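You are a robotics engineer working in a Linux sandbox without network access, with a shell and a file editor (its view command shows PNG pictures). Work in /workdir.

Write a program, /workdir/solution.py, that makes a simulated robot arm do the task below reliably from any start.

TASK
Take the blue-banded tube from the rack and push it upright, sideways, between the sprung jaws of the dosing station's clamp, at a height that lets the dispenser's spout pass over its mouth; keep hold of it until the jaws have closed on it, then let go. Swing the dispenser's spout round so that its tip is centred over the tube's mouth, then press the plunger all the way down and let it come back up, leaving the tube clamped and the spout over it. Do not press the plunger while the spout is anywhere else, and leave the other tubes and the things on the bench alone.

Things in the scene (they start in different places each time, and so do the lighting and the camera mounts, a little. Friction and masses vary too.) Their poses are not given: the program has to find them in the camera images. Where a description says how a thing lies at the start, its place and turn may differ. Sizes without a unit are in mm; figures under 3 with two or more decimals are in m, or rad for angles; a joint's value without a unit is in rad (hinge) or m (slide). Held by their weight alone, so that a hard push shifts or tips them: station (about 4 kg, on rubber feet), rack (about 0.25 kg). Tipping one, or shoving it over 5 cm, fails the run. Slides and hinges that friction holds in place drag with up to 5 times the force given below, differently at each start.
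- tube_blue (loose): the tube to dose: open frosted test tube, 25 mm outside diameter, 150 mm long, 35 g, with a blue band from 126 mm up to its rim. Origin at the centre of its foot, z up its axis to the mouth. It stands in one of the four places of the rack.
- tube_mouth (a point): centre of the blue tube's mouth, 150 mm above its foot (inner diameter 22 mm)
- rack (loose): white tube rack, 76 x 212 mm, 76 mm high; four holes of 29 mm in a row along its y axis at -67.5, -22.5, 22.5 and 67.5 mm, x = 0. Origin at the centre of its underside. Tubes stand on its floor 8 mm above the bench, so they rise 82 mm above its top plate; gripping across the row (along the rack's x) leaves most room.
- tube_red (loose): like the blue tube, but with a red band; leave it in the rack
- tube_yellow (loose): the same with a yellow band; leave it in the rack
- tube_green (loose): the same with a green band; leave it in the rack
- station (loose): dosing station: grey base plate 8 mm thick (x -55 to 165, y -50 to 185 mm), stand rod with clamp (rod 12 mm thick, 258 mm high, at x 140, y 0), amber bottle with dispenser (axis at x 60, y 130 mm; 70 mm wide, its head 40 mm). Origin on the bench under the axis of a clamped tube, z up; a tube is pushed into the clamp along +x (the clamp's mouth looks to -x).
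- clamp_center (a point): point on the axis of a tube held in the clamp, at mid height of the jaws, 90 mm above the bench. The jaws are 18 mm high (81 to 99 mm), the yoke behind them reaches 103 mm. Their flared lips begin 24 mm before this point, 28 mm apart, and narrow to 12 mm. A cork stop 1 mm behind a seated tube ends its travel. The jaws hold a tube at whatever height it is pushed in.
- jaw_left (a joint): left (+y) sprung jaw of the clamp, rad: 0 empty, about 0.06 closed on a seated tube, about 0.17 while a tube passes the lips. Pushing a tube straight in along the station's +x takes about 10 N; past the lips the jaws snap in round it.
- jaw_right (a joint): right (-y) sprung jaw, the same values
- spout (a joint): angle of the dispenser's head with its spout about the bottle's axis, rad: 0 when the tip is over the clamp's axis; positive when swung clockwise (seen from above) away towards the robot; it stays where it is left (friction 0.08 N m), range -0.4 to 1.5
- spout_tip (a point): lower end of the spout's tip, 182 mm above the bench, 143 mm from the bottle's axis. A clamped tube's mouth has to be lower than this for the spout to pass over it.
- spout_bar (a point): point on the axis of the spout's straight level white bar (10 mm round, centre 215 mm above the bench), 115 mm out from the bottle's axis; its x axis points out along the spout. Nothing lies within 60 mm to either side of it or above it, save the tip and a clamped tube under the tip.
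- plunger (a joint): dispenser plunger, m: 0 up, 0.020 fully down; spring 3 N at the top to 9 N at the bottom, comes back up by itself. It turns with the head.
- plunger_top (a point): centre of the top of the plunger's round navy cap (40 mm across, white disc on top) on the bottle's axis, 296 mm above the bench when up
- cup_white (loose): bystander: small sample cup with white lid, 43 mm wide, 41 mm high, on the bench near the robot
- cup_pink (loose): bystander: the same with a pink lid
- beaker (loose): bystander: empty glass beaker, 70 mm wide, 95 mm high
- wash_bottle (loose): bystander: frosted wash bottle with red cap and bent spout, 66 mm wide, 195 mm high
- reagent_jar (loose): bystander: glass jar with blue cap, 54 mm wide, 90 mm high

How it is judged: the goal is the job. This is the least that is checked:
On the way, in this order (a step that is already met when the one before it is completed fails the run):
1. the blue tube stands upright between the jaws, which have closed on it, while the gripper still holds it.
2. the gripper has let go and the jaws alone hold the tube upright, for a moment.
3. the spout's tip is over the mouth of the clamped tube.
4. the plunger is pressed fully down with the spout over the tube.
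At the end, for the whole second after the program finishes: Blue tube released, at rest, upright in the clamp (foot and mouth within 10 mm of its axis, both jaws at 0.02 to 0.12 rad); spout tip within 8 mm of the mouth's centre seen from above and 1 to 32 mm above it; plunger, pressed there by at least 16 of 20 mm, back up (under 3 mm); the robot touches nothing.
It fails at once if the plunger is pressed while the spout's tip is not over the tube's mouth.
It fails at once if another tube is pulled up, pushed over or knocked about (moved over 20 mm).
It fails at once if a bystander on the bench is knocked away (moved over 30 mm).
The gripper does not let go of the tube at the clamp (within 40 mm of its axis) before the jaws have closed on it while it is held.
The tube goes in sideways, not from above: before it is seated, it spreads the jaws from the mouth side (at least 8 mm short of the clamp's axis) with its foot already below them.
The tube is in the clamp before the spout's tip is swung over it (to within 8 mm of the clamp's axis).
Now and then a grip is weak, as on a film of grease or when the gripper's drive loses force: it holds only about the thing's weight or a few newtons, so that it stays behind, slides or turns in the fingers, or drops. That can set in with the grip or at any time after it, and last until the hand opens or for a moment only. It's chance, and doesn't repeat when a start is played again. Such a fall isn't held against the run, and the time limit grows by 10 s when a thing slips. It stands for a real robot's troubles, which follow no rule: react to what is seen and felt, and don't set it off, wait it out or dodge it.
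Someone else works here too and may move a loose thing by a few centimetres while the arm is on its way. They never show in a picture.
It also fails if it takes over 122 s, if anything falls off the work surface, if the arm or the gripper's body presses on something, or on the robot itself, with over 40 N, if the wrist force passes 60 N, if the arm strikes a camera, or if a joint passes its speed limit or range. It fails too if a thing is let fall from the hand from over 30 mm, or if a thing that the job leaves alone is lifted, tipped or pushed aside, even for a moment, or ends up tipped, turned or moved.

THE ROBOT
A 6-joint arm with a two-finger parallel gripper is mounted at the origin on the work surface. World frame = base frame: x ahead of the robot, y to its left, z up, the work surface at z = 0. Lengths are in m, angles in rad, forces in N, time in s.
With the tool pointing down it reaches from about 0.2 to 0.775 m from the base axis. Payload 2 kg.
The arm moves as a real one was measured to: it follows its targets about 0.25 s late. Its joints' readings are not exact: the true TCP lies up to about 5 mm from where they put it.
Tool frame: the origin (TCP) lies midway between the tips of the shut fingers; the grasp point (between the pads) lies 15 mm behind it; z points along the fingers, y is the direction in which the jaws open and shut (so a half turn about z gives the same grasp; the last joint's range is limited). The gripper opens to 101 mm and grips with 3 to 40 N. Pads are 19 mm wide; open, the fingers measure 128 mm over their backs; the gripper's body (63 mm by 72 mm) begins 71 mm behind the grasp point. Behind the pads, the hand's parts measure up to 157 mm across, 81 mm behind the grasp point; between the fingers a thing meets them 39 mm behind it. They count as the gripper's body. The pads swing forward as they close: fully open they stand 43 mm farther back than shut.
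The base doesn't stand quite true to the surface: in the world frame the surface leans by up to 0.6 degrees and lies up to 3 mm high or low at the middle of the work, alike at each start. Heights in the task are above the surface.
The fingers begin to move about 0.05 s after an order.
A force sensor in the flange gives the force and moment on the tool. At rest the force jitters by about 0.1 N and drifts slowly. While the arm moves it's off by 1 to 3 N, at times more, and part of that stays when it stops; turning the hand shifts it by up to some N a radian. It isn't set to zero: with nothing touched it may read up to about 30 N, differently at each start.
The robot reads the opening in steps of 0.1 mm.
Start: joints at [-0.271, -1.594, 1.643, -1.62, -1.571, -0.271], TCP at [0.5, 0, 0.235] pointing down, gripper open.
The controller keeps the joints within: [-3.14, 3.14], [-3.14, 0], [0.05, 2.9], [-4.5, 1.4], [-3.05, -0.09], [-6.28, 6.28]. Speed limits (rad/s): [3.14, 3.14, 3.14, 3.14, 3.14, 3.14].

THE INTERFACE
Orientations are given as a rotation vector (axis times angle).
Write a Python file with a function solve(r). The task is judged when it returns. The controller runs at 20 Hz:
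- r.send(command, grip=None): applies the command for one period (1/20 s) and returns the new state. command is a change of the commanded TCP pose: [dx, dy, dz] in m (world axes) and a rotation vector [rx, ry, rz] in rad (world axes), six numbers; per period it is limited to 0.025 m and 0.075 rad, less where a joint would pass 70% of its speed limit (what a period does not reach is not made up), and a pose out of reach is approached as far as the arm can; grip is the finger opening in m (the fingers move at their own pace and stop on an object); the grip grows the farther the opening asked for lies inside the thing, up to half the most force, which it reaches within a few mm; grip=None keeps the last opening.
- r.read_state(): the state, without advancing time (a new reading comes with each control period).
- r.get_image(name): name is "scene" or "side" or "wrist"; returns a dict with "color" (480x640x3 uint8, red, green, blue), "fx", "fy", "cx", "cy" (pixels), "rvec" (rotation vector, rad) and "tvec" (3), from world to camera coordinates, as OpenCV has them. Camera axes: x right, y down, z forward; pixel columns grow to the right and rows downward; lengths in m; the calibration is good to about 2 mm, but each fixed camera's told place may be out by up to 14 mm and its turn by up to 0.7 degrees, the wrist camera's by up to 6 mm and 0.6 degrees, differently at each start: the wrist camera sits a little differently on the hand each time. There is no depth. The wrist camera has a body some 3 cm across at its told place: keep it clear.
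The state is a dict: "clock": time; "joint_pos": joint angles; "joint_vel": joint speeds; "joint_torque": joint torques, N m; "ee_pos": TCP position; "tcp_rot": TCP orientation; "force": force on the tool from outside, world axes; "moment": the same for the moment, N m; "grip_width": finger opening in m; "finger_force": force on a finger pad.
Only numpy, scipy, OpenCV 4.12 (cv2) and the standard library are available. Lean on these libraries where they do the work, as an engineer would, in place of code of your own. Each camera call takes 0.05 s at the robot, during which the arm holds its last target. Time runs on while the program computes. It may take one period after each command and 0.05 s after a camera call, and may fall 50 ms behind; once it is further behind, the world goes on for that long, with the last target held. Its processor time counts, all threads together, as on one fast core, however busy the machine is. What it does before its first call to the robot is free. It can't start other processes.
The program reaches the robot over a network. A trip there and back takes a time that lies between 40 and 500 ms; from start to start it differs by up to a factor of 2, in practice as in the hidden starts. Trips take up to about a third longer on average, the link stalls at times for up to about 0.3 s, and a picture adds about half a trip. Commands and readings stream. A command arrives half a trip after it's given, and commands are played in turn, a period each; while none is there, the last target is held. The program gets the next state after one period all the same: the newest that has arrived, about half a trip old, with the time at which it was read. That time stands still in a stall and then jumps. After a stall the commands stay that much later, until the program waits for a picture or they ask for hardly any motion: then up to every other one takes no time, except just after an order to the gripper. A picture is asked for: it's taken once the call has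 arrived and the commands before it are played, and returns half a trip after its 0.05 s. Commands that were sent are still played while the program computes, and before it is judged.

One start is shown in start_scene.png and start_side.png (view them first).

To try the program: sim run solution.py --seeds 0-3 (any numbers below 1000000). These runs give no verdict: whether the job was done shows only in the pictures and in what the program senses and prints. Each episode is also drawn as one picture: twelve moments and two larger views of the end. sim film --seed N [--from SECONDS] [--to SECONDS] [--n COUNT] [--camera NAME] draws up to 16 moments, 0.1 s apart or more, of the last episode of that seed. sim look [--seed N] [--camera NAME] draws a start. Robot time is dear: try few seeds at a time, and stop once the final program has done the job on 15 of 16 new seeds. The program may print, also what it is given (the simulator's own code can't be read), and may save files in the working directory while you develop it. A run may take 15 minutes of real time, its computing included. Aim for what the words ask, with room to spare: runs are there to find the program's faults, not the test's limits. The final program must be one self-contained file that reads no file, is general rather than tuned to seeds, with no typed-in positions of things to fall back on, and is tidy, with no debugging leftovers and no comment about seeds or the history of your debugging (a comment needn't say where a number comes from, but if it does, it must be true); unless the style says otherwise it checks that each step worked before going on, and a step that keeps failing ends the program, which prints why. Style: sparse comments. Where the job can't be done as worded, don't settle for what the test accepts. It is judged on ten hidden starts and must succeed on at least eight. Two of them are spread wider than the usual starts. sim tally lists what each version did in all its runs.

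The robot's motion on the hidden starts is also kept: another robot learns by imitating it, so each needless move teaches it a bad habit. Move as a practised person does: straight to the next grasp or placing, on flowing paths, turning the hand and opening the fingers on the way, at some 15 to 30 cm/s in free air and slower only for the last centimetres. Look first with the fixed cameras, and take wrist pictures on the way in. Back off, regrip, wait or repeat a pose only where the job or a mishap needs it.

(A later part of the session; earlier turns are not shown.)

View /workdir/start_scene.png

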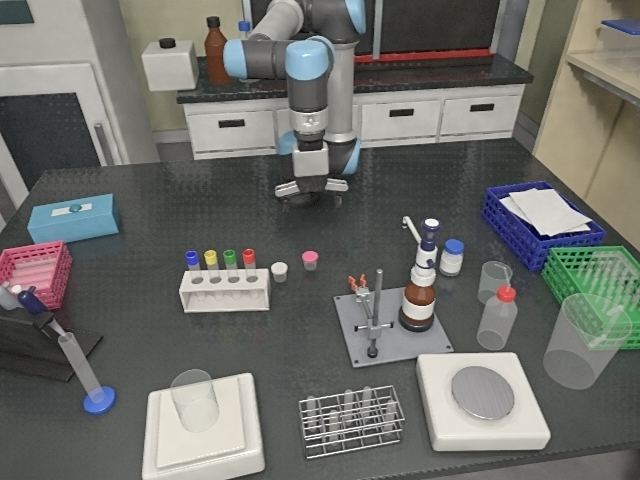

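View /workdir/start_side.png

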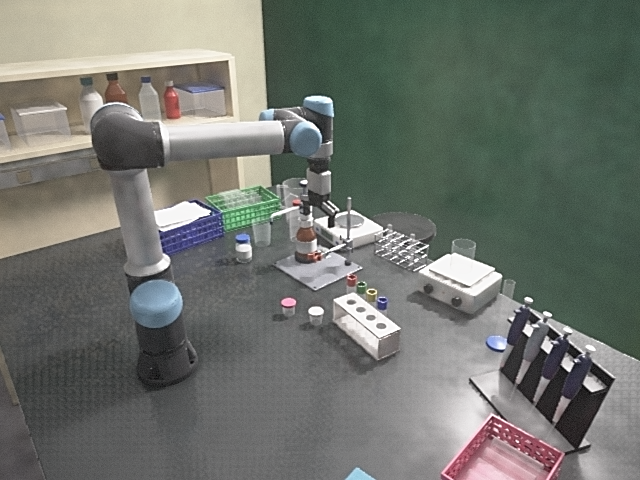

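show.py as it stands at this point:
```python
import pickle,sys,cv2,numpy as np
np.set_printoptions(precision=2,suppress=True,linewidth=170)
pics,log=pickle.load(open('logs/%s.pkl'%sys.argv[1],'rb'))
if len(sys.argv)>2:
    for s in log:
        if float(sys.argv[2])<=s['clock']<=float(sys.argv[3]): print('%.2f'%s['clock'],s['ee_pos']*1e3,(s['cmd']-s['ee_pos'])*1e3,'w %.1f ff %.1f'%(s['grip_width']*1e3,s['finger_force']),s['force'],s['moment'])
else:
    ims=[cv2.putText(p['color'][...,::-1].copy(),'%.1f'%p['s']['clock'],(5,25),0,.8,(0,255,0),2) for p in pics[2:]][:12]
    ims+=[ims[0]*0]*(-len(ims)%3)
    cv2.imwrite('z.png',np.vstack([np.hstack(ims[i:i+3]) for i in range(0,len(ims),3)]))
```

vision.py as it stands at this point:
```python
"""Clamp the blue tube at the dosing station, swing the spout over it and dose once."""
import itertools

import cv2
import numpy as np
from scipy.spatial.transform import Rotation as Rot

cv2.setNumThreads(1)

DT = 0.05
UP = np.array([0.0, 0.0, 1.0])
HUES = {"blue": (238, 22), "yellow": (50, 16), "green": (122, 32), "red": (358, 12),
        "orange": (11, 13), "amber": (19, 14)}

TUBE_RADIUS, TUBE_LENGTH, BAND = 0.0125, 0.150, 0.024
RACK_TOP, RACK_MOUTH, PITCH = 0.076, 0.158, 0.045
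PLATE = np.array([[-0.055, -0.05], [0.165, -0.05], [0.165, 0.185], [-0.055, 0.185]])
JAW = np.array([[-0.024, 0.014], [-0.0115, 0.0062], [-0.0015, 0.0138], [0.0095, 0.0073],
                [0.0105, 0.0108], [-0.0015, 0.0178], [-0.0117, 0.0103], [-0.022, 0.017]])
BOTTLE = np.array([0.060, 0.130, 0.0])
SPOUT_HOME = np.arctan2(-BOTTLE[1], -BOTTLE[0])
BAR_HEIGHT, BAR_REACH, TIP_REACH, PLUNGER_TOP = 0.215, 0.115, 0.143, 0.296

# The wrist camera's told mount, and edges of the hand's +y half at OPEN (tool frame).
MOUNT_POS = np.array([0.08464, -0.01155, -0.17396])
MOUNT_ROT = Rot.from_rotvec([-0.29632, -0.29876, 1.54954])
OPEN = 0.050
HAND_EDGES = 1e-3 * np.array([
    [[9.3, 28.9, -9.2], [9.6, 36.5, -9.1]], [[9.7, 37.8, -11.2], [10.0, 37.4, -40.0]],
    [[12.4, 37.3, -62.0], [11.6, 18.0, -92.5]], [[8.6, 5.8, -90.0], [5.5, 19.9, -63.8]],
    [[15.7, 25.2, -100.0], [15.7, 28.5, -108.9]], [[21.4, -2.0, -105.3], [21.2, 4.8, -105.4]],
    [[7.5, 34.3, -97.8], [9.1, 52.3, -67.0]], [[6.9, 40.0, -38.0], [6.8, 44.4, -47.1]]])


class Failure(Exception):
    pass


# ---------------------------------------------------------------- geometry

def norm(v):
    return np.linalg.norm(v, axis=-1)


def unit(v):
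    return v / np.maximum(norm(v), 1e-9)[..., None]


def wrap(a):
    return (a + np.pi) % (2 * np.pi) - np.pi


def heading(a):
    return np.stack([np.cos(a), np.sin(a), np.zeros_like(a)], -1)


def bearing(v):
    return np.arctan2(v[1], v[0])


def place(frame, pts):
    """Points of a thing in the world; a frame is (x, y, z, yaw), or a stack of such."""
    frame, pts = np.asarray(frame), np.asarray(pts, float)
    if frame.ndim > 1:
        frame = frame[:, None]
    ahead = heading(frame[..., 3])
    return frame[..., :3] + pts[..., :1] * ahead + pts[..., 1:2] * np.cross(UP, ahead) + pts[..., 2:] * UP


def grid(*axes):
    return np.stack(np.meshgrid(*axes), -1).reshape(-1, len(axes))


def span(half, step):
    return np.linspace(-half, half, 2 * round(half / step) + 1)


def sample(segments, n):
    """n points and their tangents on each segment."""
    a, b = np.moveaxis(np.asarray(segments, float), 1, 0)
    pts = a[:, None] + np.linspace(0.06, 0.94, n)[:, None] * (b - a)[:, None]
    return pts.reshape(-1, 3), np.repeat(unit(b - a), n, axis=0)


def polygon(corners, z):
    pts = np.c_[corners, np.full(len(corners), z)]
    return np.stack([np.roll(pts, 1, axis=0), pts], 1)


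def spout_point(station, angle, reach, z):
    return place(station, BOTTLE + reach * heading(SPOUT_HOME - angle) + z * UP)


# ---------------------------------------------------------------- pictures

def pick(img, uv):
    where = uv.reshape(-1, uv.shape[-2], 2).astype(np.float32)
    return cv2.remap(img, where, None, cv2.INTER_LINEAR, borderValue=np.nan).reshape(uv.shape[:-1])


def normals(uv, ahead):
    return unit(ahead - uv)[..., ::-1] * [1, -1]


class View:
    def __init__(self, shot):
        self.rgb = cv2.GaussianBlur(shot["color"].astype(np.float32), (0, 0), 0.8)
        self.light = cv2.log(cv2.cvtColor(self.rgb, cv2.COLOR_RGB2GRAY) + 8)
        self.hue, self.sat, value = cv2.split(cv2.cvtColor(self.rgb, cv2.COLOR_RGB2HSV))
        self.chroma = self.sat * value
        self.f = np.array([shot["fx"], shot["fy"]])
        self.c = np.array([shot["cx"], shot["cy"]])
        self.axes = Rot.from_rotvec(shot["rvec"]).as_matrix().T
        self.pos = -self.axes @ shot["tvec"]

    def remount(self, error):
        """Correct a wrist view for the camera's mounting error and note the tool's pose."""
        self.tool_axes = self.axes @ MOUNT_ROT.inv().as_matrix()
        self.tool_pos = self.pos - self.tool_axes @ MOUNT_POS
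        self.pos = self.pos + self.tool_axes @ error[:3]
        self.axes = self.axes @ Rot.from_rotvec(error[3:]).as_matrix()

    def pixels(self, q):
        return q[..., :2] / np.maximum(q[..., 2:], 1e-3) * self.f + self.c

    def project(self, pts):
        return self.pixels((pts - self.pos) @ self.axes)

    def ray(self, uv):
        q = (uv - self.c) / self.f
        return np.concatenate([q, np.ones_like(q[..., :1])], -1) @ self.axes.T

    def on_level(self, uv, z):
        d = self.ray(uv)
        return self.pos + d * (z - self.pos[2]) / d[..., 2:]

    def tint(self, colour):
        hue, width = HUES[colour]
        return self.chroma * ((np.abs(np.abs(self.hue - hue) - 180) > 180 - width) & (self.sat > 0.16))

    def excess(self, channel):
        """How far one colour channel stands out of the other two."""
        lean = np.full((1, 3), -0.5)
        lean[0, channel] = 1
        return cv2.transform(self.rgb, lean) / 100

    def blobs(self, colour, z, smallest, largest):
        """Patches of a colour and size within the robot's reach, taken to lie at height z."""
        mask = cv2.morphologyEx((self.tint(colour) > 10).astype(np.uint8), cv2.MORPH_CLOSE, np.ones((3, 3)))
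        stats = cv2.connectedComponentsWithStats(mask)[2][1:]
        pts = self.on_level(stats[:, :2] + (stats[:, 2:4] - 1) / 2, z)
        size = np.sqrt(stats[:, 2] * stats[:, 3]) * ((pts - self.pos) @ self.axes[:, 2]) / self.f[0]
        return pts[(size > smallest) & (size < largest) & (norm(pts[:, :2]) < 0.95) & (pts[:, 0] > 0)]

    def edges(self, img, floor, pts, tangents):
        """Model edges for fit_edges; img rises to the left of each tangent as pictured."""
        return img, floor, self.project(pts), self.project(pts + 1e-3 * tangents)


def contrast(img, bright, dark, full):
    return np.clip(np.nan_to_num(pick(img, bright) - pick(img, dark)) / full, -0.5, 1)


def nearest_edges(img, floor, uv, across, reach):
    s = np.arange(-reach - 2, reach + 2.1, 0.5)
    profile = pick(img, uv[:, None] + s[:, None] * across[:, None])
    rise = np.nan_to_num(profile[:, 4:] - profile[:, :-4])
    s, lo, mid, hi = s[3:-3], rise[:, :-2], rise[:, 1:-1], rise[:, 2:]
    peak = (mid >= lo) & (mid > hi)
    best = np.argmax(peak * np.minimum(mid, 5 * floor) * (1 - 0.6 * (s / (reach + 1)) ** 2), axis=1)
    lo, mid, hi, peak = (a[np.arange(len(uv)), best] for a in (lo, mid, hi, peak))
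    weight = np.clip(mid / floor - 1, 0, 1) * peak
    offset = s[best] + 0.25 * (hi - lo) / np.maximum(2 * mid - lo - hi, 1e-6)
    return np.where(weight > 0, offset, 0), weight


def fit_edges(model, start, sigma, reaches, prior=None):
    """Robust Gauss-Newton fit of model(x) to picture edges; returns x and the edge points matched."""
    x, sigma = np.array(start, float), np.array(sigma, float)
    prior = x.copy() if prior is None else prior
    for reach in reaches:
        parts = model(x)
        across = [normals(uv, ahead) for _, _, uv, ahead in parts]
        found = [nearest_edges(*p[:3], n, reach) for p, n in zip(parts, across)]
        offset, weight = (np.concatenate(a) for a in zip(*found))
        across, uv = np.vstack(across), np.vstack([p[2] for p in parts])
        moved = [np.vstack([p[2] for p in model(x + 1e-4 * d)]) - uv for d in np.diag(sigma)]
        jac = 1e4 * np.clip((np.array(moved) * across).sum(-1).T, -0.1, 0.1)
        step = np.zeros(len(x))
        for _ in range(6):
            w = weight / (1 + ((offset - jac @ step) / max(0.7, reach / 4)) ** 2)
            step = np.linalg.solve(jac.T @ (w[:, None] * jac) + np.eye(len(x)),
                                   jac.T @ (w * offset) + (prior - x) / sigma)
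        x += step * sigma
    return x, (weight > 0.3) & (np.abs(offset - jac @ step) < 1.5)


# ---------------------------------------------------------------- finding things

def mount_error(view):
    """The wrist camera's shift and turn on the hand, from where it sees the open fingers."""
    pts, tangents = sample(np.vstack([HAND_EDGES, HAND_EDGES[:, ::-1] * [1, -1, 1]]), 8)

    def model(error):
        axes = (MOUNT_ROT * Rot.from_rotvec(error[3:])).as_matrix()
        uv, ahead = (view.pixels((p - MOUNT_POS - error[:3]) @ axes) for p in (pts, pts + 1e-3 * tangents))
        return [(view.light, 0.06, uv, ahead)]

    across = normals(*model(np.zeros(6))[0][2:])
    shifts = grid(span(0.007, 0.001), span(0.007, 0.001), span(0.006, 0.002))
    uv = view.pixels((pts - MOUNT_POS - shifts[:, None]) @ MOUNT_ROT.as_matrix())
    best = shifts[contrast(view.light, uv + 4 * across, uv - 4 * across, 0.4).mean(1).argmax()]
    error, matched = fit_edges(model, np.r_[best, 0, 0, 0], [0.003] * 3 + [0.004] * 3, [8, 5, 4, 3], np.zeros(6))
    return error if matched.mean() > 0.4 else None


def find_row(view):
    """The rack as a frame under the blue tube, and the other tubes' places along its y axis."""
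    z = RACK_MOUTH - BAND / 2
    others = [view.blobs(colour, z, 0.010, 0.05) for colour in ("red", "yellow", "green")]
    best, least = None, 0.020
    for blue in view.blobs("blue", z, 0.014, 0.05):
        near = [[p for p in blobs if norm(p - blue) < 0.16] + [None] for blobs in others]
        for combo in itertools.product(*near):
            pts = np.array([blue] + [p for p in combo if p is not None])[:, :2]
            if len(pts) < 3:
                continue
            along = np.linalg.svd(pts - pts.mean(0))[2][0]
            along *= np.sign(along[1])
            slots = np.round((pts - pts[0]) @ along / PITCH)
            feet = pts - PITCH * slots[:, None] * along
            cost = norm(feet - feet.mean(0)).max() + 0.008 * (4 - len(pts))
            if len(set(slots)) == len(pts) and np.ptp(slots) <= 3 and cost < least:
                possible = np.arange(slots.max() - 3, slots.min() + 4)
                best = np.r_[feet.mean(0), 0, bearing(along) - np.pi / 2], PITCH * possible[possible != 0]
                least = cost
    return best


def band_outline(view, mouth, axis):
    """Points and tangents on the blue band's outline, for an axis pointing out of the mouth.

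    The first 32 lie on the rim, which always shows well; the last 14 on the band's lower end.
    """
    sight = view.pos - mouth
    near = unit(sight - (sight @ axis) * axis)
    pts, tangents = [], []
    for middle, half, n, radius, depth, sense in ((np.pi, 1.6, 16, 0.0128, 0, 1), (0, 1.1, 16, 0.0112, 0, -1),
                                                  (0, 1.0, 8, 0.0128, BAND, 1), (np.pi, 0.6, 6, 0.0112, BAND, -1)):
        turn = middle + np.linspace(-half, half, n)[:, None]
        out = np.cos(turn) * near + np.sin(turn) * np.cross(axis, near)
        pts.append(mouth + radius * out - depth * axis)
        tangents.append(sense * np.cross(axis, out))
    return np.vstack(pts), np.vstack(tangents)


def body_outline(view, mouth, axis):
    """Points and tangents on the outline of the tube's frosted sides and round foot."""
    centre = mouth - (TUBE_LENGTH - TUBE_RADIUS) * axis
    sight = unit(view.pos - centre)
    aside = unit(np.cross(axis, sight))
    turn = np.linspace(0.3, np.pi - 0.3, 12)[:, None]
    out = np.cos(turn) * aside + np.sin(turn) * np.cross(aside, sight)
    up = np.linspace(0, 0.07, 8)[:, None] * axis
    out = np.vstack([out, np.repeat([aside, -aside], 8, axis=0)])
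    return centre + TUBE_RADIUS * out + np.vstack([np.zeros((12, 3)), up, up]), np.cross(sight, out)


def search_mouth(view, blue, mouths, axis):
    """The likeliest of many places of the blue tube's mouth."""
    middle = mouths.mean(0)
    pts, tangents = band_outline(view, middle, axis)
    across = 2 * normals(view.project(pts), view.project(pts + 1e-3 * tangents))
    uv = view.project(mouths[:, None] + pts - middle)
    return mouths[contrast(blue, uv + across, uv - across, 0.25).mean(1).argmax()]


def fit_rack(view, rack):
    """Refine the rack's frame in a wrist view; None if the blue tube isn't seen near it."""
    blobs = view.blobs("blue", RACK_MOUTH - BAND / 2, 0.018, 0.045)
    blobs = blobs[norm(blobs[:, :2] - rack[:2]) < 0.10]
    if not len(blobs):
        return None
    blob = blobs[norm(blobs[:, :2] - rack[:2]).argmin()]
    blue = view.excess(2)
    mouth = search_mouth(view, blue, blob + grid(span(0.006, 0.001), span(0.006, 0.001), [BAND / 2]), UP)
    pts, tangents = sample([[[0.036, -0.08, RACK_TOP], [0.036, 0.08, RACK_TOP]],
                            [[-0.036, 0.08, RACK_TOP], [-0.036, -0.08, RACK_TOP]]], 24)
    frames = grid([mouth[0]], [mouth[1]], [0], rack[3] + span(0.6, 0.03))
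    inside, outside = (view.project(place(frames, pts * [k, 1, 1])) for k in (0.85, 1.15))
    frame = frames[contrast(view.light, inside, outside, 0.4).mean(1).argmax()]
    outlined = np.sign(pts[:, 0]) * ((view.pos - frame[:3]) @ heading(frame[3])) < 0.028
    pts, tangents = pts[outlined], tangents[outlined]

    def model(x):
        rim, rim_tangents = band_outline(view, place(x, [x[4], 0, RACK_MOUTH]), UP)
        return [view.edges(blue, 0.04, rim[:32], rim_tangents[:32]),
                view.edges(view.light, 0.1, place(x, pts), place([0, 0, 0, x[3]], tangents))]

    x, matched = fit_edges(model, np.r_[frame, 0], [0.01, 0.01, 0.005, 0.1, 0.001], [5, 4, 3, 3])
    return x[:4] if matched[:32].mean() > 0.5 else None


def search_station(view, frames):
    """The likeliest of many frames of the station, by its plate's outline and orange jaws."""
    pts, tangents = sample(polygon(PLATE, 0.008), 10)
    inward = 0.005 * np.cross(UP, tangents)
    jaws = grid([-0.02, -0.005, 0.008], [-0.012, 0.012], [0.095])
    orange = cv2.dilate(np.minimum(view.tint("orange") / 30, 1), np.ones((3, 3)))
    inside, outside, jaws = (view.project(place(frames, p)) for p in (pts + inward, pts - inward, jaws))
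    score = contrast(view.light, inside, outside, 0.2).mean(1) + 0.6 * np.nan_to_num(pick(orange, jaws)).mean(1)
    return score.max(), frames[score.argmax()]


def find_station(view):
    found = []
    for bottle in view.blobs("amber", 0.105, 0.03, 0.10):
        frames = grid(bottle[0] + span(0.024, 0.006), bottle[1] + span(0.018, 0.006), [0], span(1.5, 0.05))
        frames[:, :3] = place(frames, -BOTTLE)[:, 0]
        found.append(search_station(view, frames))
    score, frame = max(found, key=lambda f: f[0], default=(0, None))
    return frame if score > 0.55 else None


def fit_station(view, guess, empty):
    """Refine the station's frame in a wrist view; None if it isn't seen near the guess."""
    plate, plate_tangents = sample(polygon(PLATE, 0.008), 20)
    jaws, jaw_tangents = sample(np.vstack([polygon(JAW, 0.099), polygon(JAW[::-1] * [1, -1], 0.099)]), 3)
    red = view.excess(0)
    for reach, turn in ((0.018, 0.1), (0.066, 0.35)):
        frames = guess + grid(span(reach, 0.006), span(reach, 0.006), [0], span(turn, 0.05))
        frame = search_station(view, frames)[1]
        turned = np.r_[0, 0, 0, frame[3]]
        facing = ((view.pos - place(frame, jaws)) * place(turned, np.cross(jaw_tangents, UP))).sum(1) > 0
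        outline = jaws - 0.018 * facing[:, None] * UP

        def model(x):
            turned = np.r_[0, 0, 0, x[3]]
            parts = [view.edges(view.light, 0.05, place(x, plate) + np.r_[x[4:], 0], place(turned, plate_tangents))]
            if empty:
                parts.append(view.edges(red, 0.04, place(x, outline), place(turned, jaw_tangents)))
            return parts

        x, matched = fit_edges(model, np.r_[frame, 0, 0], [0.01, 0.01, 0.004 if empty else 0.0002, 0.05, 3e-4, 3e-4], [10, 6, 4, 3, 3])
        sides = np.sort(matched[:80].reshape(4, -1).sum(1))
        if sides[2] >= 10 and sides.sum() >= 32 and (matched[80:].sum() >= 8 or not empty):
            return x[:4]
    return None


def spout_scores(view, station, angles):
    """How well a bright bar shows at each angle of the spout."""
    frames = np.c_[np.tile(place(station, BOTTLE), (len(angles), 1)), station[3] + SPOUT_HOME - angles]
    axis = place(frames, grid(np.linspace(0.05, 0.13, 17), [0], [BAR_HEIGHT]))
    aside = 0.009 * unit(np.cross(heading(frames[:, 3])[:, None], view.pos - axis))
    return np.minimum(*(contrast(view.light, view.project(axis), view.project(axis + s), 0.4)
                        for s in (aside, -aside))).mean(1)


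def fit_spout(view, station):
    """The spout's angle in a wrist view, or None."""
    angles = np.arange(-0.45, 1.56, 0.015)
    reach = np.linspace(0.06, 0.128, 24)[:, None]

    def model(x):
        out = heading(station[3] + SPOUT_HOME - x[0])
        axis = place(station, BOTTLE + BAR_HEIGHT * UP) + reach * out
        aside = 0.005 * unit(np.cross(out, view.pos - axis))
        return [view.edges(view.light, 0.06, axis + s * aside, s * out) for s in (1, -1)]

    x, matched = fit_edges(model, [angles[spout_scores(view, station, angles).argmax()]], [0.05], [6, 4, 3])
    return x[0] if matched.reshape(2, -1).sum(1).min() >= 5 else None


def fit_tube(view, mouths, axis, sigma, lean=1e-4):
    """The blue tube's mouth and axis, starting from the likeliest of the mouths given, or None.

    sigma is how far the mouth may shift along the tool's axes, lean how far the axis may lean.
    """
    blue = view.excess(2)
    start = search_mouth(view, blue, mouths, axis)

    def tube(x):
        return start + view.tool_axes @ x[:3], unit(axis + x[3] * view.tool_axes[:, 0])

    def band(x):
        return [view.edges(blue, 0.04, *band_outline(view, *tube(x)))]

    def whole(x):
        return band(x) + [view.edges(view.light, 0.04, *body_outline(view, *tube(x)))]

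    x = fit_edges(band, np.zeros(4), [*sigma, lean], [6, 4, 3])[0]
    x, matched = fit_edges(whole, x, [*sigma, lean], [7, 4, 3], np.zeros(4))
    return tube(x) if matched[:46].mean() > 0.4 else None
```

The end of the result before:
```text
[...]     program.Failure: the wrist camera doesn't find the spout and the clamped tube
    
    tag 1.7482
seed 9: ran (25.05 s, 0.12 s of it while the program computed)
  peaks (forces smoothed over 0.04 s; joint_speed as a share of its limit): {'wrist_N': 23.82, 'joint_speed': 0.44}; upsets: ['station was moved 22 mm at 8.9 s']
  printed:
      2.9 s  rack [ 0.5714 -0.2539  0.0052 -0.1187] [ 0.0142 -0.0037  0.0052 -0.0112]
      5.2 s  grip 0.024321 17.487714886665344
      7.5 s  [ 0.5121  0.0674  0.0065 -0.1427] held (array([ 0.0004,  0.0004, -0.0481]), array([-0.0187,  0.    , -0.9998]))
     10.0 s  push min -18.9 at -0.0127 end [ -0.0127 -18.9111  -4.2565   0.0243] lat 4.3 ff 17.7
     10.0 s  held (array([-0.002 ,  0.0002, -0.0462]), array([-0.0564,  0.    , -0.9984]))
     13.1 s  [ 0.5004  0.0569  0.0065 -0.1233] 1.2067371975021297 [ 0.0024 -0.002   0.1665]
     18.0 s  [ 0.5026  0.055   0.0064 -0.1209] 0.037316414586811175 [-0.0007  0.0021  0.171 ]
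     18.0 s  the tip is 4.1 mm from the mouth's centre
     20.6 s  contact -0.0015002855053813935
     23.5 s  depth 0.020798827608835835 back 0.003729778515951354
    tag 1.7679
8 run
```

```bash
cd /workdir; python3 show.py 1.7828 8.4 9.5 | awk 'NR%3==0'; echo; python3 show.py 1.7482 9.4 10.3| awk 'NR%3==0'; echo; python3 show.py 1.7679 8.5 10.6| awk 'NR%2==0'; python3 show.py 1.7679; cp z.png z2.png;python3 show.py 1.7828; cp z.png z3.png; python3 show.py 1.7912; python3 -c "
import cv2,numpy as np
cv2.imwrite('z.png',np.vstack([cv2.imread(f)[:480] for f in ('z.png','z2.png','z3.png')]))"
```

View /workdir/z.png

```text
8.51 [445.3    3.56 217.39] [ 28.   -11.71 -70.01] w 24.2 ff 17.7 [ -4.42  -4.45 -17.01] [-0.15 -0.17  0.1 ]
8.66 [452.13   0.78 201.01] [ 30.83 -14.24 -67.99] w 24.2 ff 17.7 [ -3.65  -3.84 -17.54] [-0.14 -0.22  0.09]
8.81 [461.11  -2.93 179.21] [ 27.59 -14.55 -47.97] w 24.2 ff 17.7 [ -3.83  -5.16 -16.72] [-0.12 -0.21  0.09]
8.96 [470.54  -7.06 156.5 ] [ 23.58 -14.43 -25.34] w 24.2 ff 17.7 [ -4.84  -4.36 -18.1 ] [-0.14 -0.22  0.1 ]
9.11 [479.23 -11.66 141.16] [ 20.32 -13.84 -10.  ] w 24.2 ff 17.7 [ -4.39  -4.49 -17.96] [-0.12 -0.25  0.08]
9.24 [485.41 -15.48 134.98] [ 19.56 -14.03  -3.83] w 24.2 ff 17.7 [ -3.64  -4.08 -18.48] [-0.14 -0.25  0.08]
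9.39 [491.41 -19.61 132.4 ] [ 18.98 -13.91  -1.24] w 24.2 ff 17.7 [ -4.17  -4.73 -17.69] [-0.14 -0.23  0.1 ]

9.49 [522.5   30.34 220.65] [  4.12  22.58 -74.3 ] w 24.2 ff 17.7 [-3.54  8.37 10.73] [ 0.15 -0.08  0.11]
9.65 [523.55  34.76 206.1 ] [  9.01  23.69 -72.92] w 24.2 ff 17.7 [-2.71  7.12 11.15] [ 0.18 -0.06  0.07]
9.80 [524.96  41.12 184.9 ] [ 13.73  19.59 -53.25] w 24.2 ff 17.7 [-2.08  7.22 11.13] [ 0.18 -0.09  0.11]
9.95 [526.5   48.22 161.53] [ 18.52  14.39 -29.93] w 24.2 ff 17.7 [-2.12  7.95 10.78] [ 0.18 -0.05  0.08]
10.10 [529.97  54.39 143.97] [ 21.4   10.1  -12.38] w 24.2 ff 17.7 [-2.85  8.09  9.63] [ 0.2  -0.05  0.08]
10.25 [535.24  58.39 135.86] [22.48  7.99 -4.26] w 24.2 ff 17.7 [-1.87  7.66 10.89] [ 0.19 -0.07  0.09]

8.57 [429.03  67.69 221.43] [ 25.98   5.64 -64.73] w 24.2 ff 17.7 [-11.1   -5.93  -8.51] [-0.07  0.09  0.06]
8.67 [431.6   68.25 215.38] [ 29.92   6.46 -74.77] w 24.2 ff 17.7 [-10.73  -6.34  -8.66] [-0.06  0.09  0.05]
8.78 [436.54  69.19 203.65] [ 32.11   5.93 -73.08] w 24.2 ff 17.7 [-10.32  -6.37  -8.57] [-0.07  0.1   0.02]
8.85 [440.7   70.05 193.56] [ 33.44   4.64 -65.5 ] w 24.2 ff 17.7 [-10.79  -6.73  -9.15] [-0.07  0.08  0.04]
8.97 [447.84  71.5  176.18] [ 30.62   2.67 -48.75] w 24.2 ff 17.7 [-11.09  -6.15  -9.76] [-0.07  0.06  0.04]
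9.07 [454.72  72.9  159.48] [ 28.11   0.65 -32.11] w 24.2 ff 17.7 [-11.5   -6.17  -9.26] [-0.04  0.05  0.04]
9.18 [460.72  73.85 145.98] [ 26.48  -0.93 -18.61] w 24.2 ff 18.1 [-15.71  -6.52  -7.84] [-0.37  1.85  0.04]
9.28 [466.81  74.13 137.11] [24.75 -1.84 -9.74] w 24.2 ff 17.9 [-13.23  -8.2   -9.1 ] [-0.66  0.91  0.04]
9.38 [472.07  74.06 132.09] [23.87 -2.4  -4.72] w 24.2 ff 17.9 [-14.34  -7.98  -9.36] [-0.74  1.27  0.05]
9.47 [476.29  73.8  129.57] [24.01 -2.76 -2.2 ] w 24.2 ff 18.0 [-16.52  -8.65  -8.92] [-0.69  2.18  0.05]
9.57 [481.36  73.17 128.21] [23.31 -2.76 -0.84] w 24.2 ff 17.9 [-15.53  -9.36  -9.28] [-1.1   1.38  0.07]
9.68 [486.02  72.5  127.72] [23.01 -2.71 -0.35] w 24.2 ff 17.9 [-13.83  -9.78  -8.78] [-1.45  0.87  0.06]
9.77 [490.27  71.83 127.59] [21.65 -2.46 -0.21] w 24.2 ff 17.9 [-12.19 -10.57  -8.98] [-1.73  0.29  0.08]
9.88 [494.38  71.24 127.21] [17.54 -1.87  0.16] w 24.2 ff 18.5 [-20.95 -10.03  -7.75] [-1.11  3.81  0.03]
9.97 [497.4   70.82 126.6 ] [14.52 -1.45  0.77] w 24.2 ff 21.0 [-24.54  -9.66  -9.48] [-1.46  4.81  0.02]
10.53 [509.3   69.39 126.42] [ 2.62 -0.02  0.95] w 24.2 ff 25.7 [-30.76  -7.41  -4.2 ] [-0.48  7.09 -0.04]
```

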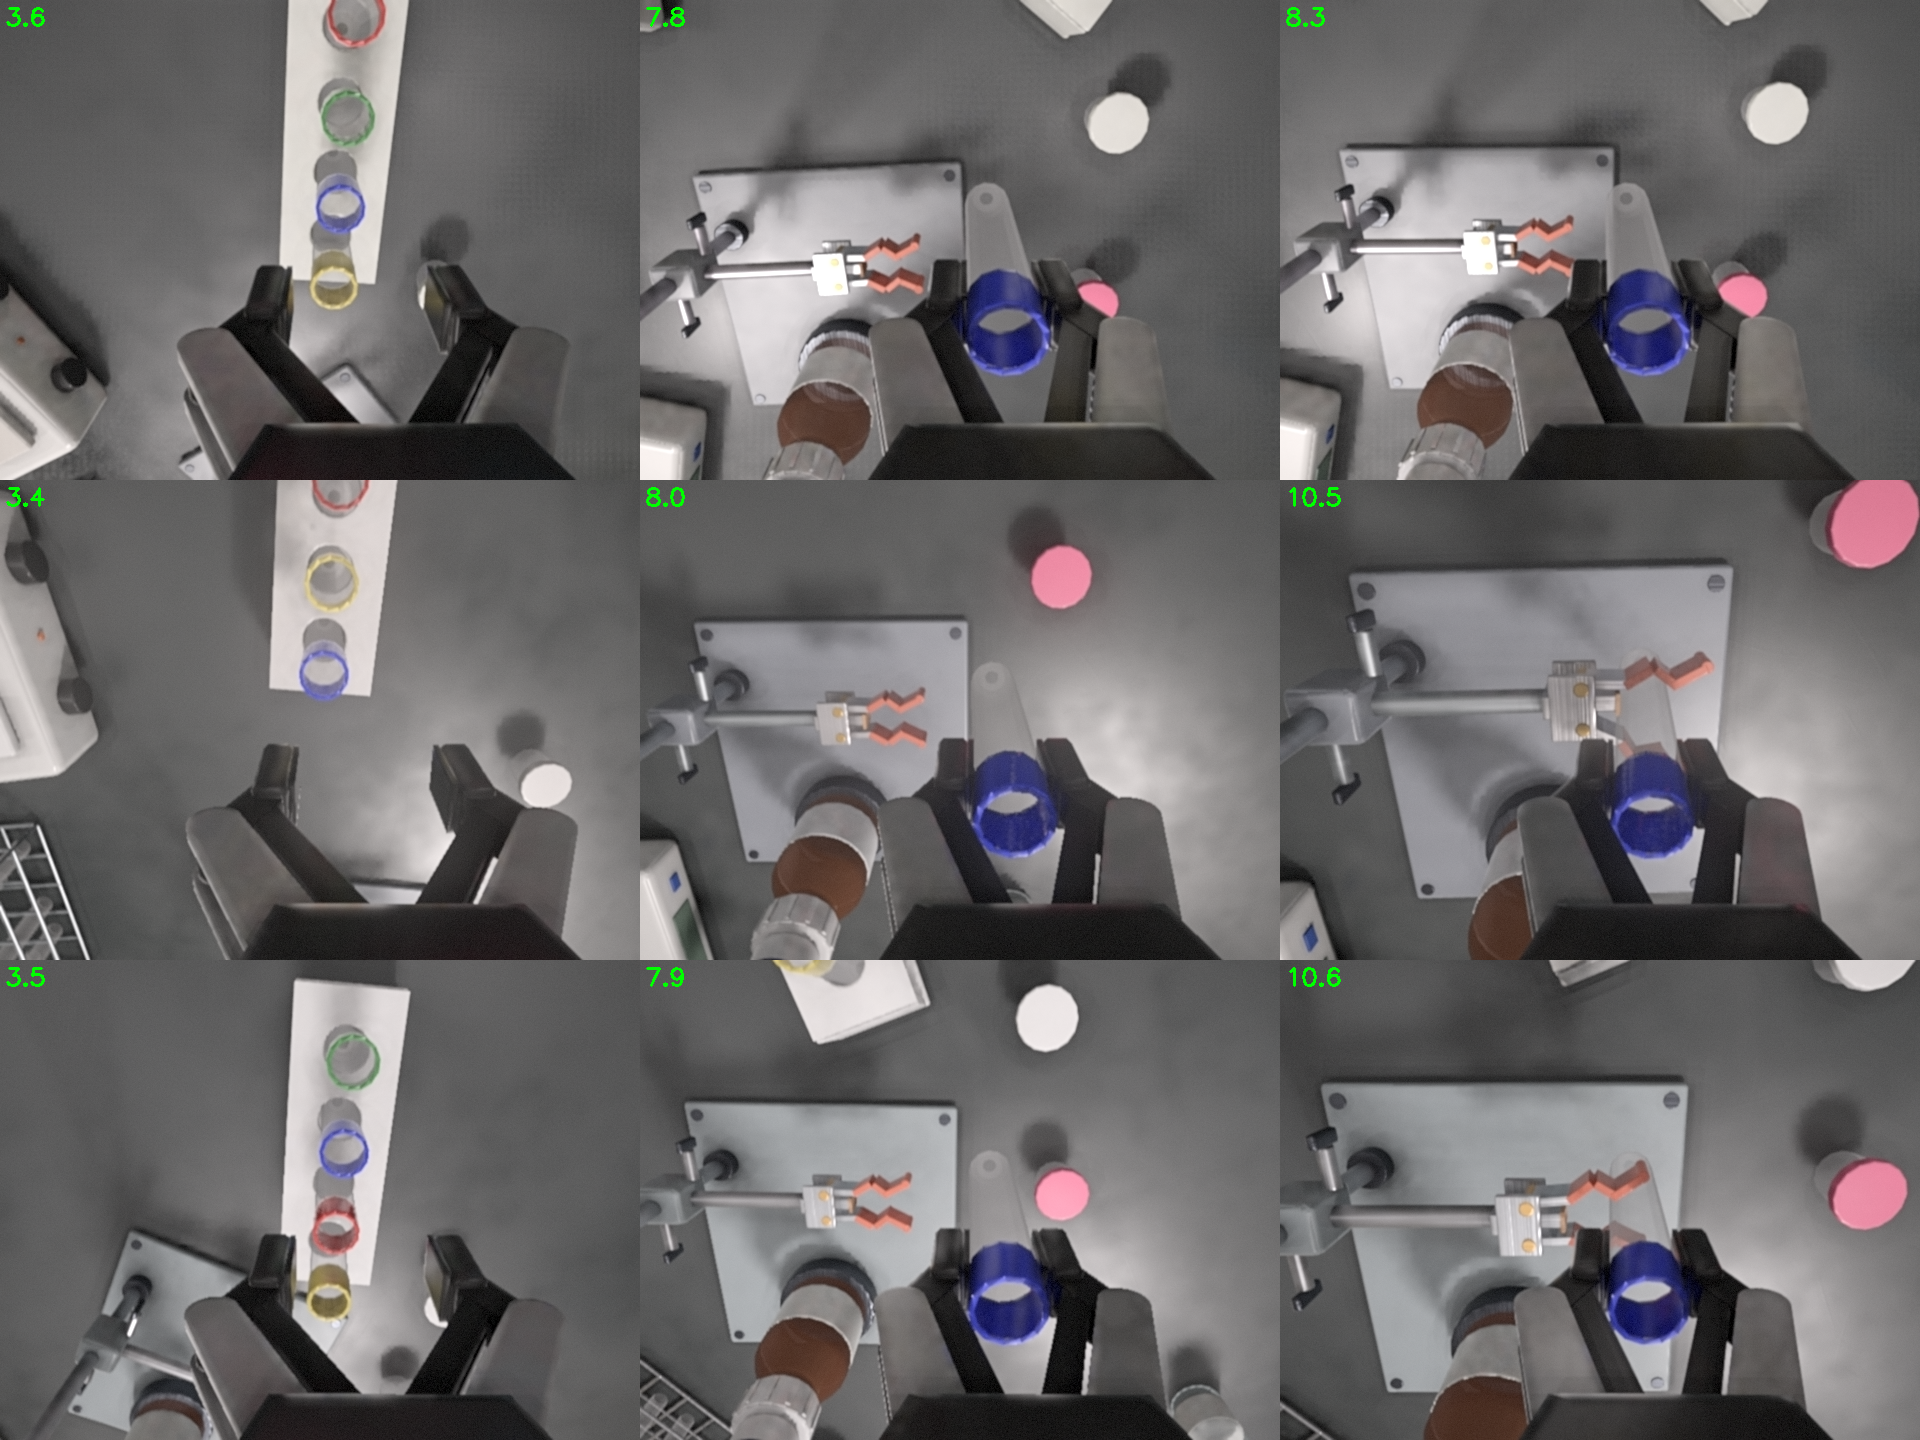

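```bash
cd /workdir; python3 - <<'E'
s=open('vision.py').read()
a=s.index("def fit_station");b=s.index("def spout_scores")
s=s[:a]+'''def fit_station(view, guess, empty):
    """Refine the station's frame in a wrist view; None if it isn't seen near the guess.

    The plate's outline and the brass pins are used, and the jaws while they are empty.
    """
    plate, plate_tangents = sample(polygon(PLATE, 0.008), 20)
    out = heading(np.tile(np.linspace(0, 2 * np.pi, 8, endpoint=False), 2))
    pins, pin_tangents = np.repeat(PINS, 8, axis=0) + 0.0032 * out, np.cross(UP, out)
    jaws, jaw_tangents = sample(np.vstack([polygon(JAW, 0.099), polygon(JAW[::-1] * [1, -1], 0.099)]), 3)
    red = view.excess(0)
    for reach, turn in ((0.012, 0.1), (0.066, 0.35)):
        frames = guess + grid(span(reach, 0.006), span(reach, 0.006), [0], span(turn, 0.05))
        frame = search_station(view, frames)[1]
        facing = ((view.pos - place(frame, jaws)) * turned(frame[3], np.cross(jaw_tangents, UP))).sum(1) > 0
        marks, mark_tangents = pins, pin_tangents
        if empty:
            marks, mark_tangents = np.vstack([pins, jaws - 0.018 * facing[:, None] * UP]), np.vstack([pin_tangents, jaw_tangents])

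        def model(x):
            return [view.edges(view.light, 0.04, place(x, plate) + np.r_[x[4:], 0], turned(x[3], plate_tangents)),
                    view.edges(red, 0.03, place(x, marks), turned(x[3], mark_tangents))]

        x, matched = fit_edges(model, np.r_[frame, 0, 0], [0.01, 0.01, 0.002 if empty else 0.0002, 0.05, 3e-4, 3e-4],
                               [10, 6, 4, 3, 3])
        sides, marked = matched[:80].reshape(2, 2, -1).sum((0, 2)), matched[80:].mean()
        if sides.min() >= 12 and (marked > 0.25 or not empty) or sides.sum() >= 15 and marked > 0.45:
            return x[:4]
    return None


'''+s[b:]
s=s.replace("BOTTLE = np","PINS = np.array([[0.028, 0.009, 0.105], [0.028, -0.009, 0.105]])\nBOTTLE = np")
s=s.replace("def grid(",'''def turned(yaw, vectors):
    return place([0, 0, 0, yaw], vectors)


def grid(''').replace("place([0, 0, 0, x[3]], tangents)","turned(x[3], tangents)")
open('vision.py','w').write(s)
E
cat > t12.py <<'E'
import pickle,glob,sys
import vision
from vision import *
np.set_printoptions(precision=4,suppress=True,linewidth=170)
fe=vision.fit_edges
last=[None]
def spy(*a):
    r=fe(*a);last[0]=r[1];return r
vision.fit_edges=spy
for f in sys.argv[1:] or sorted(glob.glob('logs/*.pkl')):
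    pics,log=pickle.load(open(f,'rb'))
    V=[View(p) for p in pics if p['name']=='wrist'];e=mount_error(V[0]);sc,sd=View(pics[0]),View(pics[1]);st=find_station(sc);s2=find_station(sd)
    for v in V:v.remount(e)
    r0=find_row(sc)[0];r=fit_rack(V[0],r0);st=st+np.r_[(r-r0)[:3],0];print(f,st,s2)
    for i,v in enumerate(V[1:6]):
        s=fit_station(v,st,i==0);m=last[0]
        print('   ',s,None if s is None else (s-st)*1e3,m[:80].reshape(4,-1).sum(1),m[80:96].sum(),m[96:].sum())
        if s is not None:st=s
E
python3 t12.py
```

```text
logs/1.7476.pkl [ 0.5591  0.0529  0.0069 -0.25  ] [ 0.5443  0.0648  0.     -0.25  ]
    [ 0.5548  0.0519  0.0073 -0.2305] [-4.2903 -1.0321  0.4381 19.5247] [ 9 20 11  7] 9 33
    [ 0.5545  0.0497  0.0074 -0.228 ] [-0.3295 -2.1849  0.0742  2.4258] [12 20 10 13] 9 0
    [ 0.5552  0.052   0.0073 -0.231 ] [ 0.7021  2.2973 -0.0518 -2.987 ] [20 14  1 20] 8 0
    [ 0.5546  0.0521  0.0072 -0.2283] [-0.63    0.0849 -0.0867  2.7465] [20 20 16  7] 10 0
logs/1.7482.pkl [0.5818 0.0649 0.0073 0.25  ] [0.5541 0.0436 0.     0.25  ]
    [0.5727 0.0705 0.0082 0.2901] [-9.1929  5.6119  0.8375 40.1287] [14 20 16  3] 12 26
    [0.5822 0.0816 0.0079 0.2927] [ 9.5665 11.154  -0.2338  2.6113] [15 20 14  3] 4 0
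    [0.5806 0.085  0.0079 0.2886] [-1.5708  3.3848 -0.017  -4.1864] [20 15  1 10] 10 0
    [0.5811 0.0851 0.0079 0.2914] [ 0.4279  0.0956 -0.0382  2.8237] [20  5  3 18] 10 0
    [0.5811 0.0851 0.0078 0.2912] [ 0.0463  0.0024 -0.0295 -0.1961] [20  5  5 18] 9 0
logs/1.7642.pkl [ 0.5046  0.1179  0.0084 -0.05  ] [ 0.4826  0.1     0.     -0.05  ]
    [ 0.5031  0.1079  0.0087 -0.0361] [-1.5381 -9.9582  0.3031 13.9445] [ 9 20 19  5] 12 34
    [ 0.5035  0.1061  0.0085 -0.0309] [ 0.4031 -1.8436 -0.1717  5.196 ] [13 20 10  5] 13 0
    [ 0.5031  0.1079  0.0085 -0.0313] [-0.3674  1.8521 -0.0101 -0.4709] [20 17  4 15] 15 0
    [ 0.5038  0.1076  0.0084 -0.0328] [ 0.6711 -0.3157 -0.1162 -1.4203] [20 20 15  5] 16 0
logs/1.7679.pkl [ 0.518   0.0674  0.0052 -0.15  ] [ 0.4878  0.0683  0.     -0.15  ]
    [ 0.5123  0.0673  0.0065 -0.1422] [-5.6231 -0.1765  1.3505  7.8462] [15 20 15  6] 16 26
    [ 0.5021  0.0547  0.0064 -0.1216] [-10.2174 -12.5968  -0.1515  20.5498] [ 5 20 16  8] 11 0
    [ 0.501   0.057   0.0064 -0.1228] [-1.1108  2.3467 -0.0148 -1.1462] [19 11  3 20] 14 0
    [ 0.503   0.0552  0.0063 -0.1207] [ 2.0239 -1.8192 -0.0825  2.0264] [20 20 16  4] 12 0
logs/1.7691.pkl [ 0.5764  0.0435  0.0066 -0.15  ] [ 0.5682  0.0533  0.     -0.15  ]
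    [ 0.5704  0.0395  0.0082 -0.1389] [-6.0577 -3.9777  1.6582 11.1323] [ 7 20 15  6] 15 33
    [ 0.5698  0.0377  0.0081 -0.1338] [-0.5444 -1.8293 -0.1009  5.0904] [ 4 20 13 13] 13 0
    [ 0.5699  0.0391  0.0081 -0.1388] [ 0.0363  1.4607 -0.0502 -5.0248] [20 17  5 14] 10 0
    [ 0.5706  0.0394  0.008  -0.1389] [ 0.7306  0.2449 -0.115  -0.0842] [20 20 15  2] 16 0
logs/1.7791.pkl [ 0.555  -0.0244  0.0056 -0.75  ] [ 0.5222 -0.0383  0.     -0.75  ]
    [ 0.5416 -0.0374  0.0095 -0.7333] [-13.4202 -13.0062   3.8797  16.7273] [14 20 14  9] 16 30
    [ 0.5409 -0.0379  0.0092 -0.7296] [-0.6864 -0.5932 -0.2688  3.7053] [14 20 14  5] 13 0
    [ 0.5385 -0.0336  0.0093 -0.7323] [-2.4042  4.3284  0.0501 -2.7277] [19 17  7  1] 8 0
    [ 0.5403 -0.0376  0.0092 -0.7322] [ 1.8069 -3.9671 -0.1222  0.0755] [20 20 18  2] 14 0
logs/1.7828.pkl [ 0.5163 -0.0395  0.0062 -0.65  ] [ 0.5398 -0.0065  0.     -0.65  ]
    [ 0.5159 -0.0398  0.0089 -0.6361] [-0.4127 -0.2643  2.7836 13.9154] [ 9 20 16  7] 16 32
    [ 0.5318 -0.0502  0.0089 -0.631 ] [ 15.954  -10.4716  -0.0921   5.036 ] [ 7 20 16  6] 16 0
    [ 0.5299 -0.0458  0.0088 -0.6373] [-1.9628  4.4441 -0.022  -6.2746] [20 14  3 20] 10 0
    [ 0.5304 -0.0458  0.0088 -0.6342] [ 0.5127  0.0361 -0.0199  3.1341] [20 14  2 20] 10 0
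    [ 0.5318 -0.049   0.0087 -0.6346] [ 1.3698 -3.2785 -0.0852 -0.4265] [19 20 15  6] 15 0
logs/1.7874.pkl [0.4989 0.1248 0.004  0.1   ] [0.4864 0.0961 0.     0.1   ]
    [0.5023 0.1251 0.0067 0.0789] [  3.4141   0.2765   2.7175 -21.0741] [12 20 14  5] 16 28
    [0.5023 0.124  0.0066 0.0819] [-0.0483 -1.0656 -0.1485  2.9983] [12 20 14  9] 13 0
    [0.5    0.1253 0.0065 0.0812] [-2.2643  1.2654 -0.0259 -0.7363] [19 15  3 17] 3 0
    [0.5018 0.1249 0.0064 0.0804] [ 1.769  -0.4352 -0.1083 -0.8115] [20 20 17  5] 12 0
logs/1.7912.pkl [ 0.6125 -0.0523  0.0063  0.2   ] [ 0.5997 -0.0684  0.      0.2   ]
    [ 0.5908 -0.0344  0.0064  0.195 ] [-21.7005  17.8988   0.0887  -4.9922] [ 9 15  4  6] 10 33
    [ 0.5906 -0.0362  0.0063  0.207 ] [-0.156  -1.7512 -0.0646 11.9979] [ 9 20 10  6] 9 0
    [ 0.5907 -0.0361  0.0063  0.2066] [ 0.083   0.0785 -0.0573 -0.3936] [ 9 20 11  6] 9 0
logs/1.7960.pkl [0.5723 0.0068 0.0078 0.2   ] [0.5916 0.0228 0.     0.2   ]
    [0.5746 0.0044 0.0094 0.2052] [ 2.2841 -2.429   1.6015  5.232 ] [14 20 18  3] 14 34
    [0.5749 0.0031 0.0091 0.2081] [ 0.2517 -1.3184 -0.272   2.8536] [13 20 15  7] 13 0
    [0.5737 0.0035 0.0091 0.207 ] [-1.1976  0.3972 -0.0184 -1.0705] [20 20  7 12] 10 0
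    [0.5751 0.0042 0.009  0.2053] [ 1.3966  0.7573 -0.1091 -1.7339] [20 20 16  4] 14 0
```

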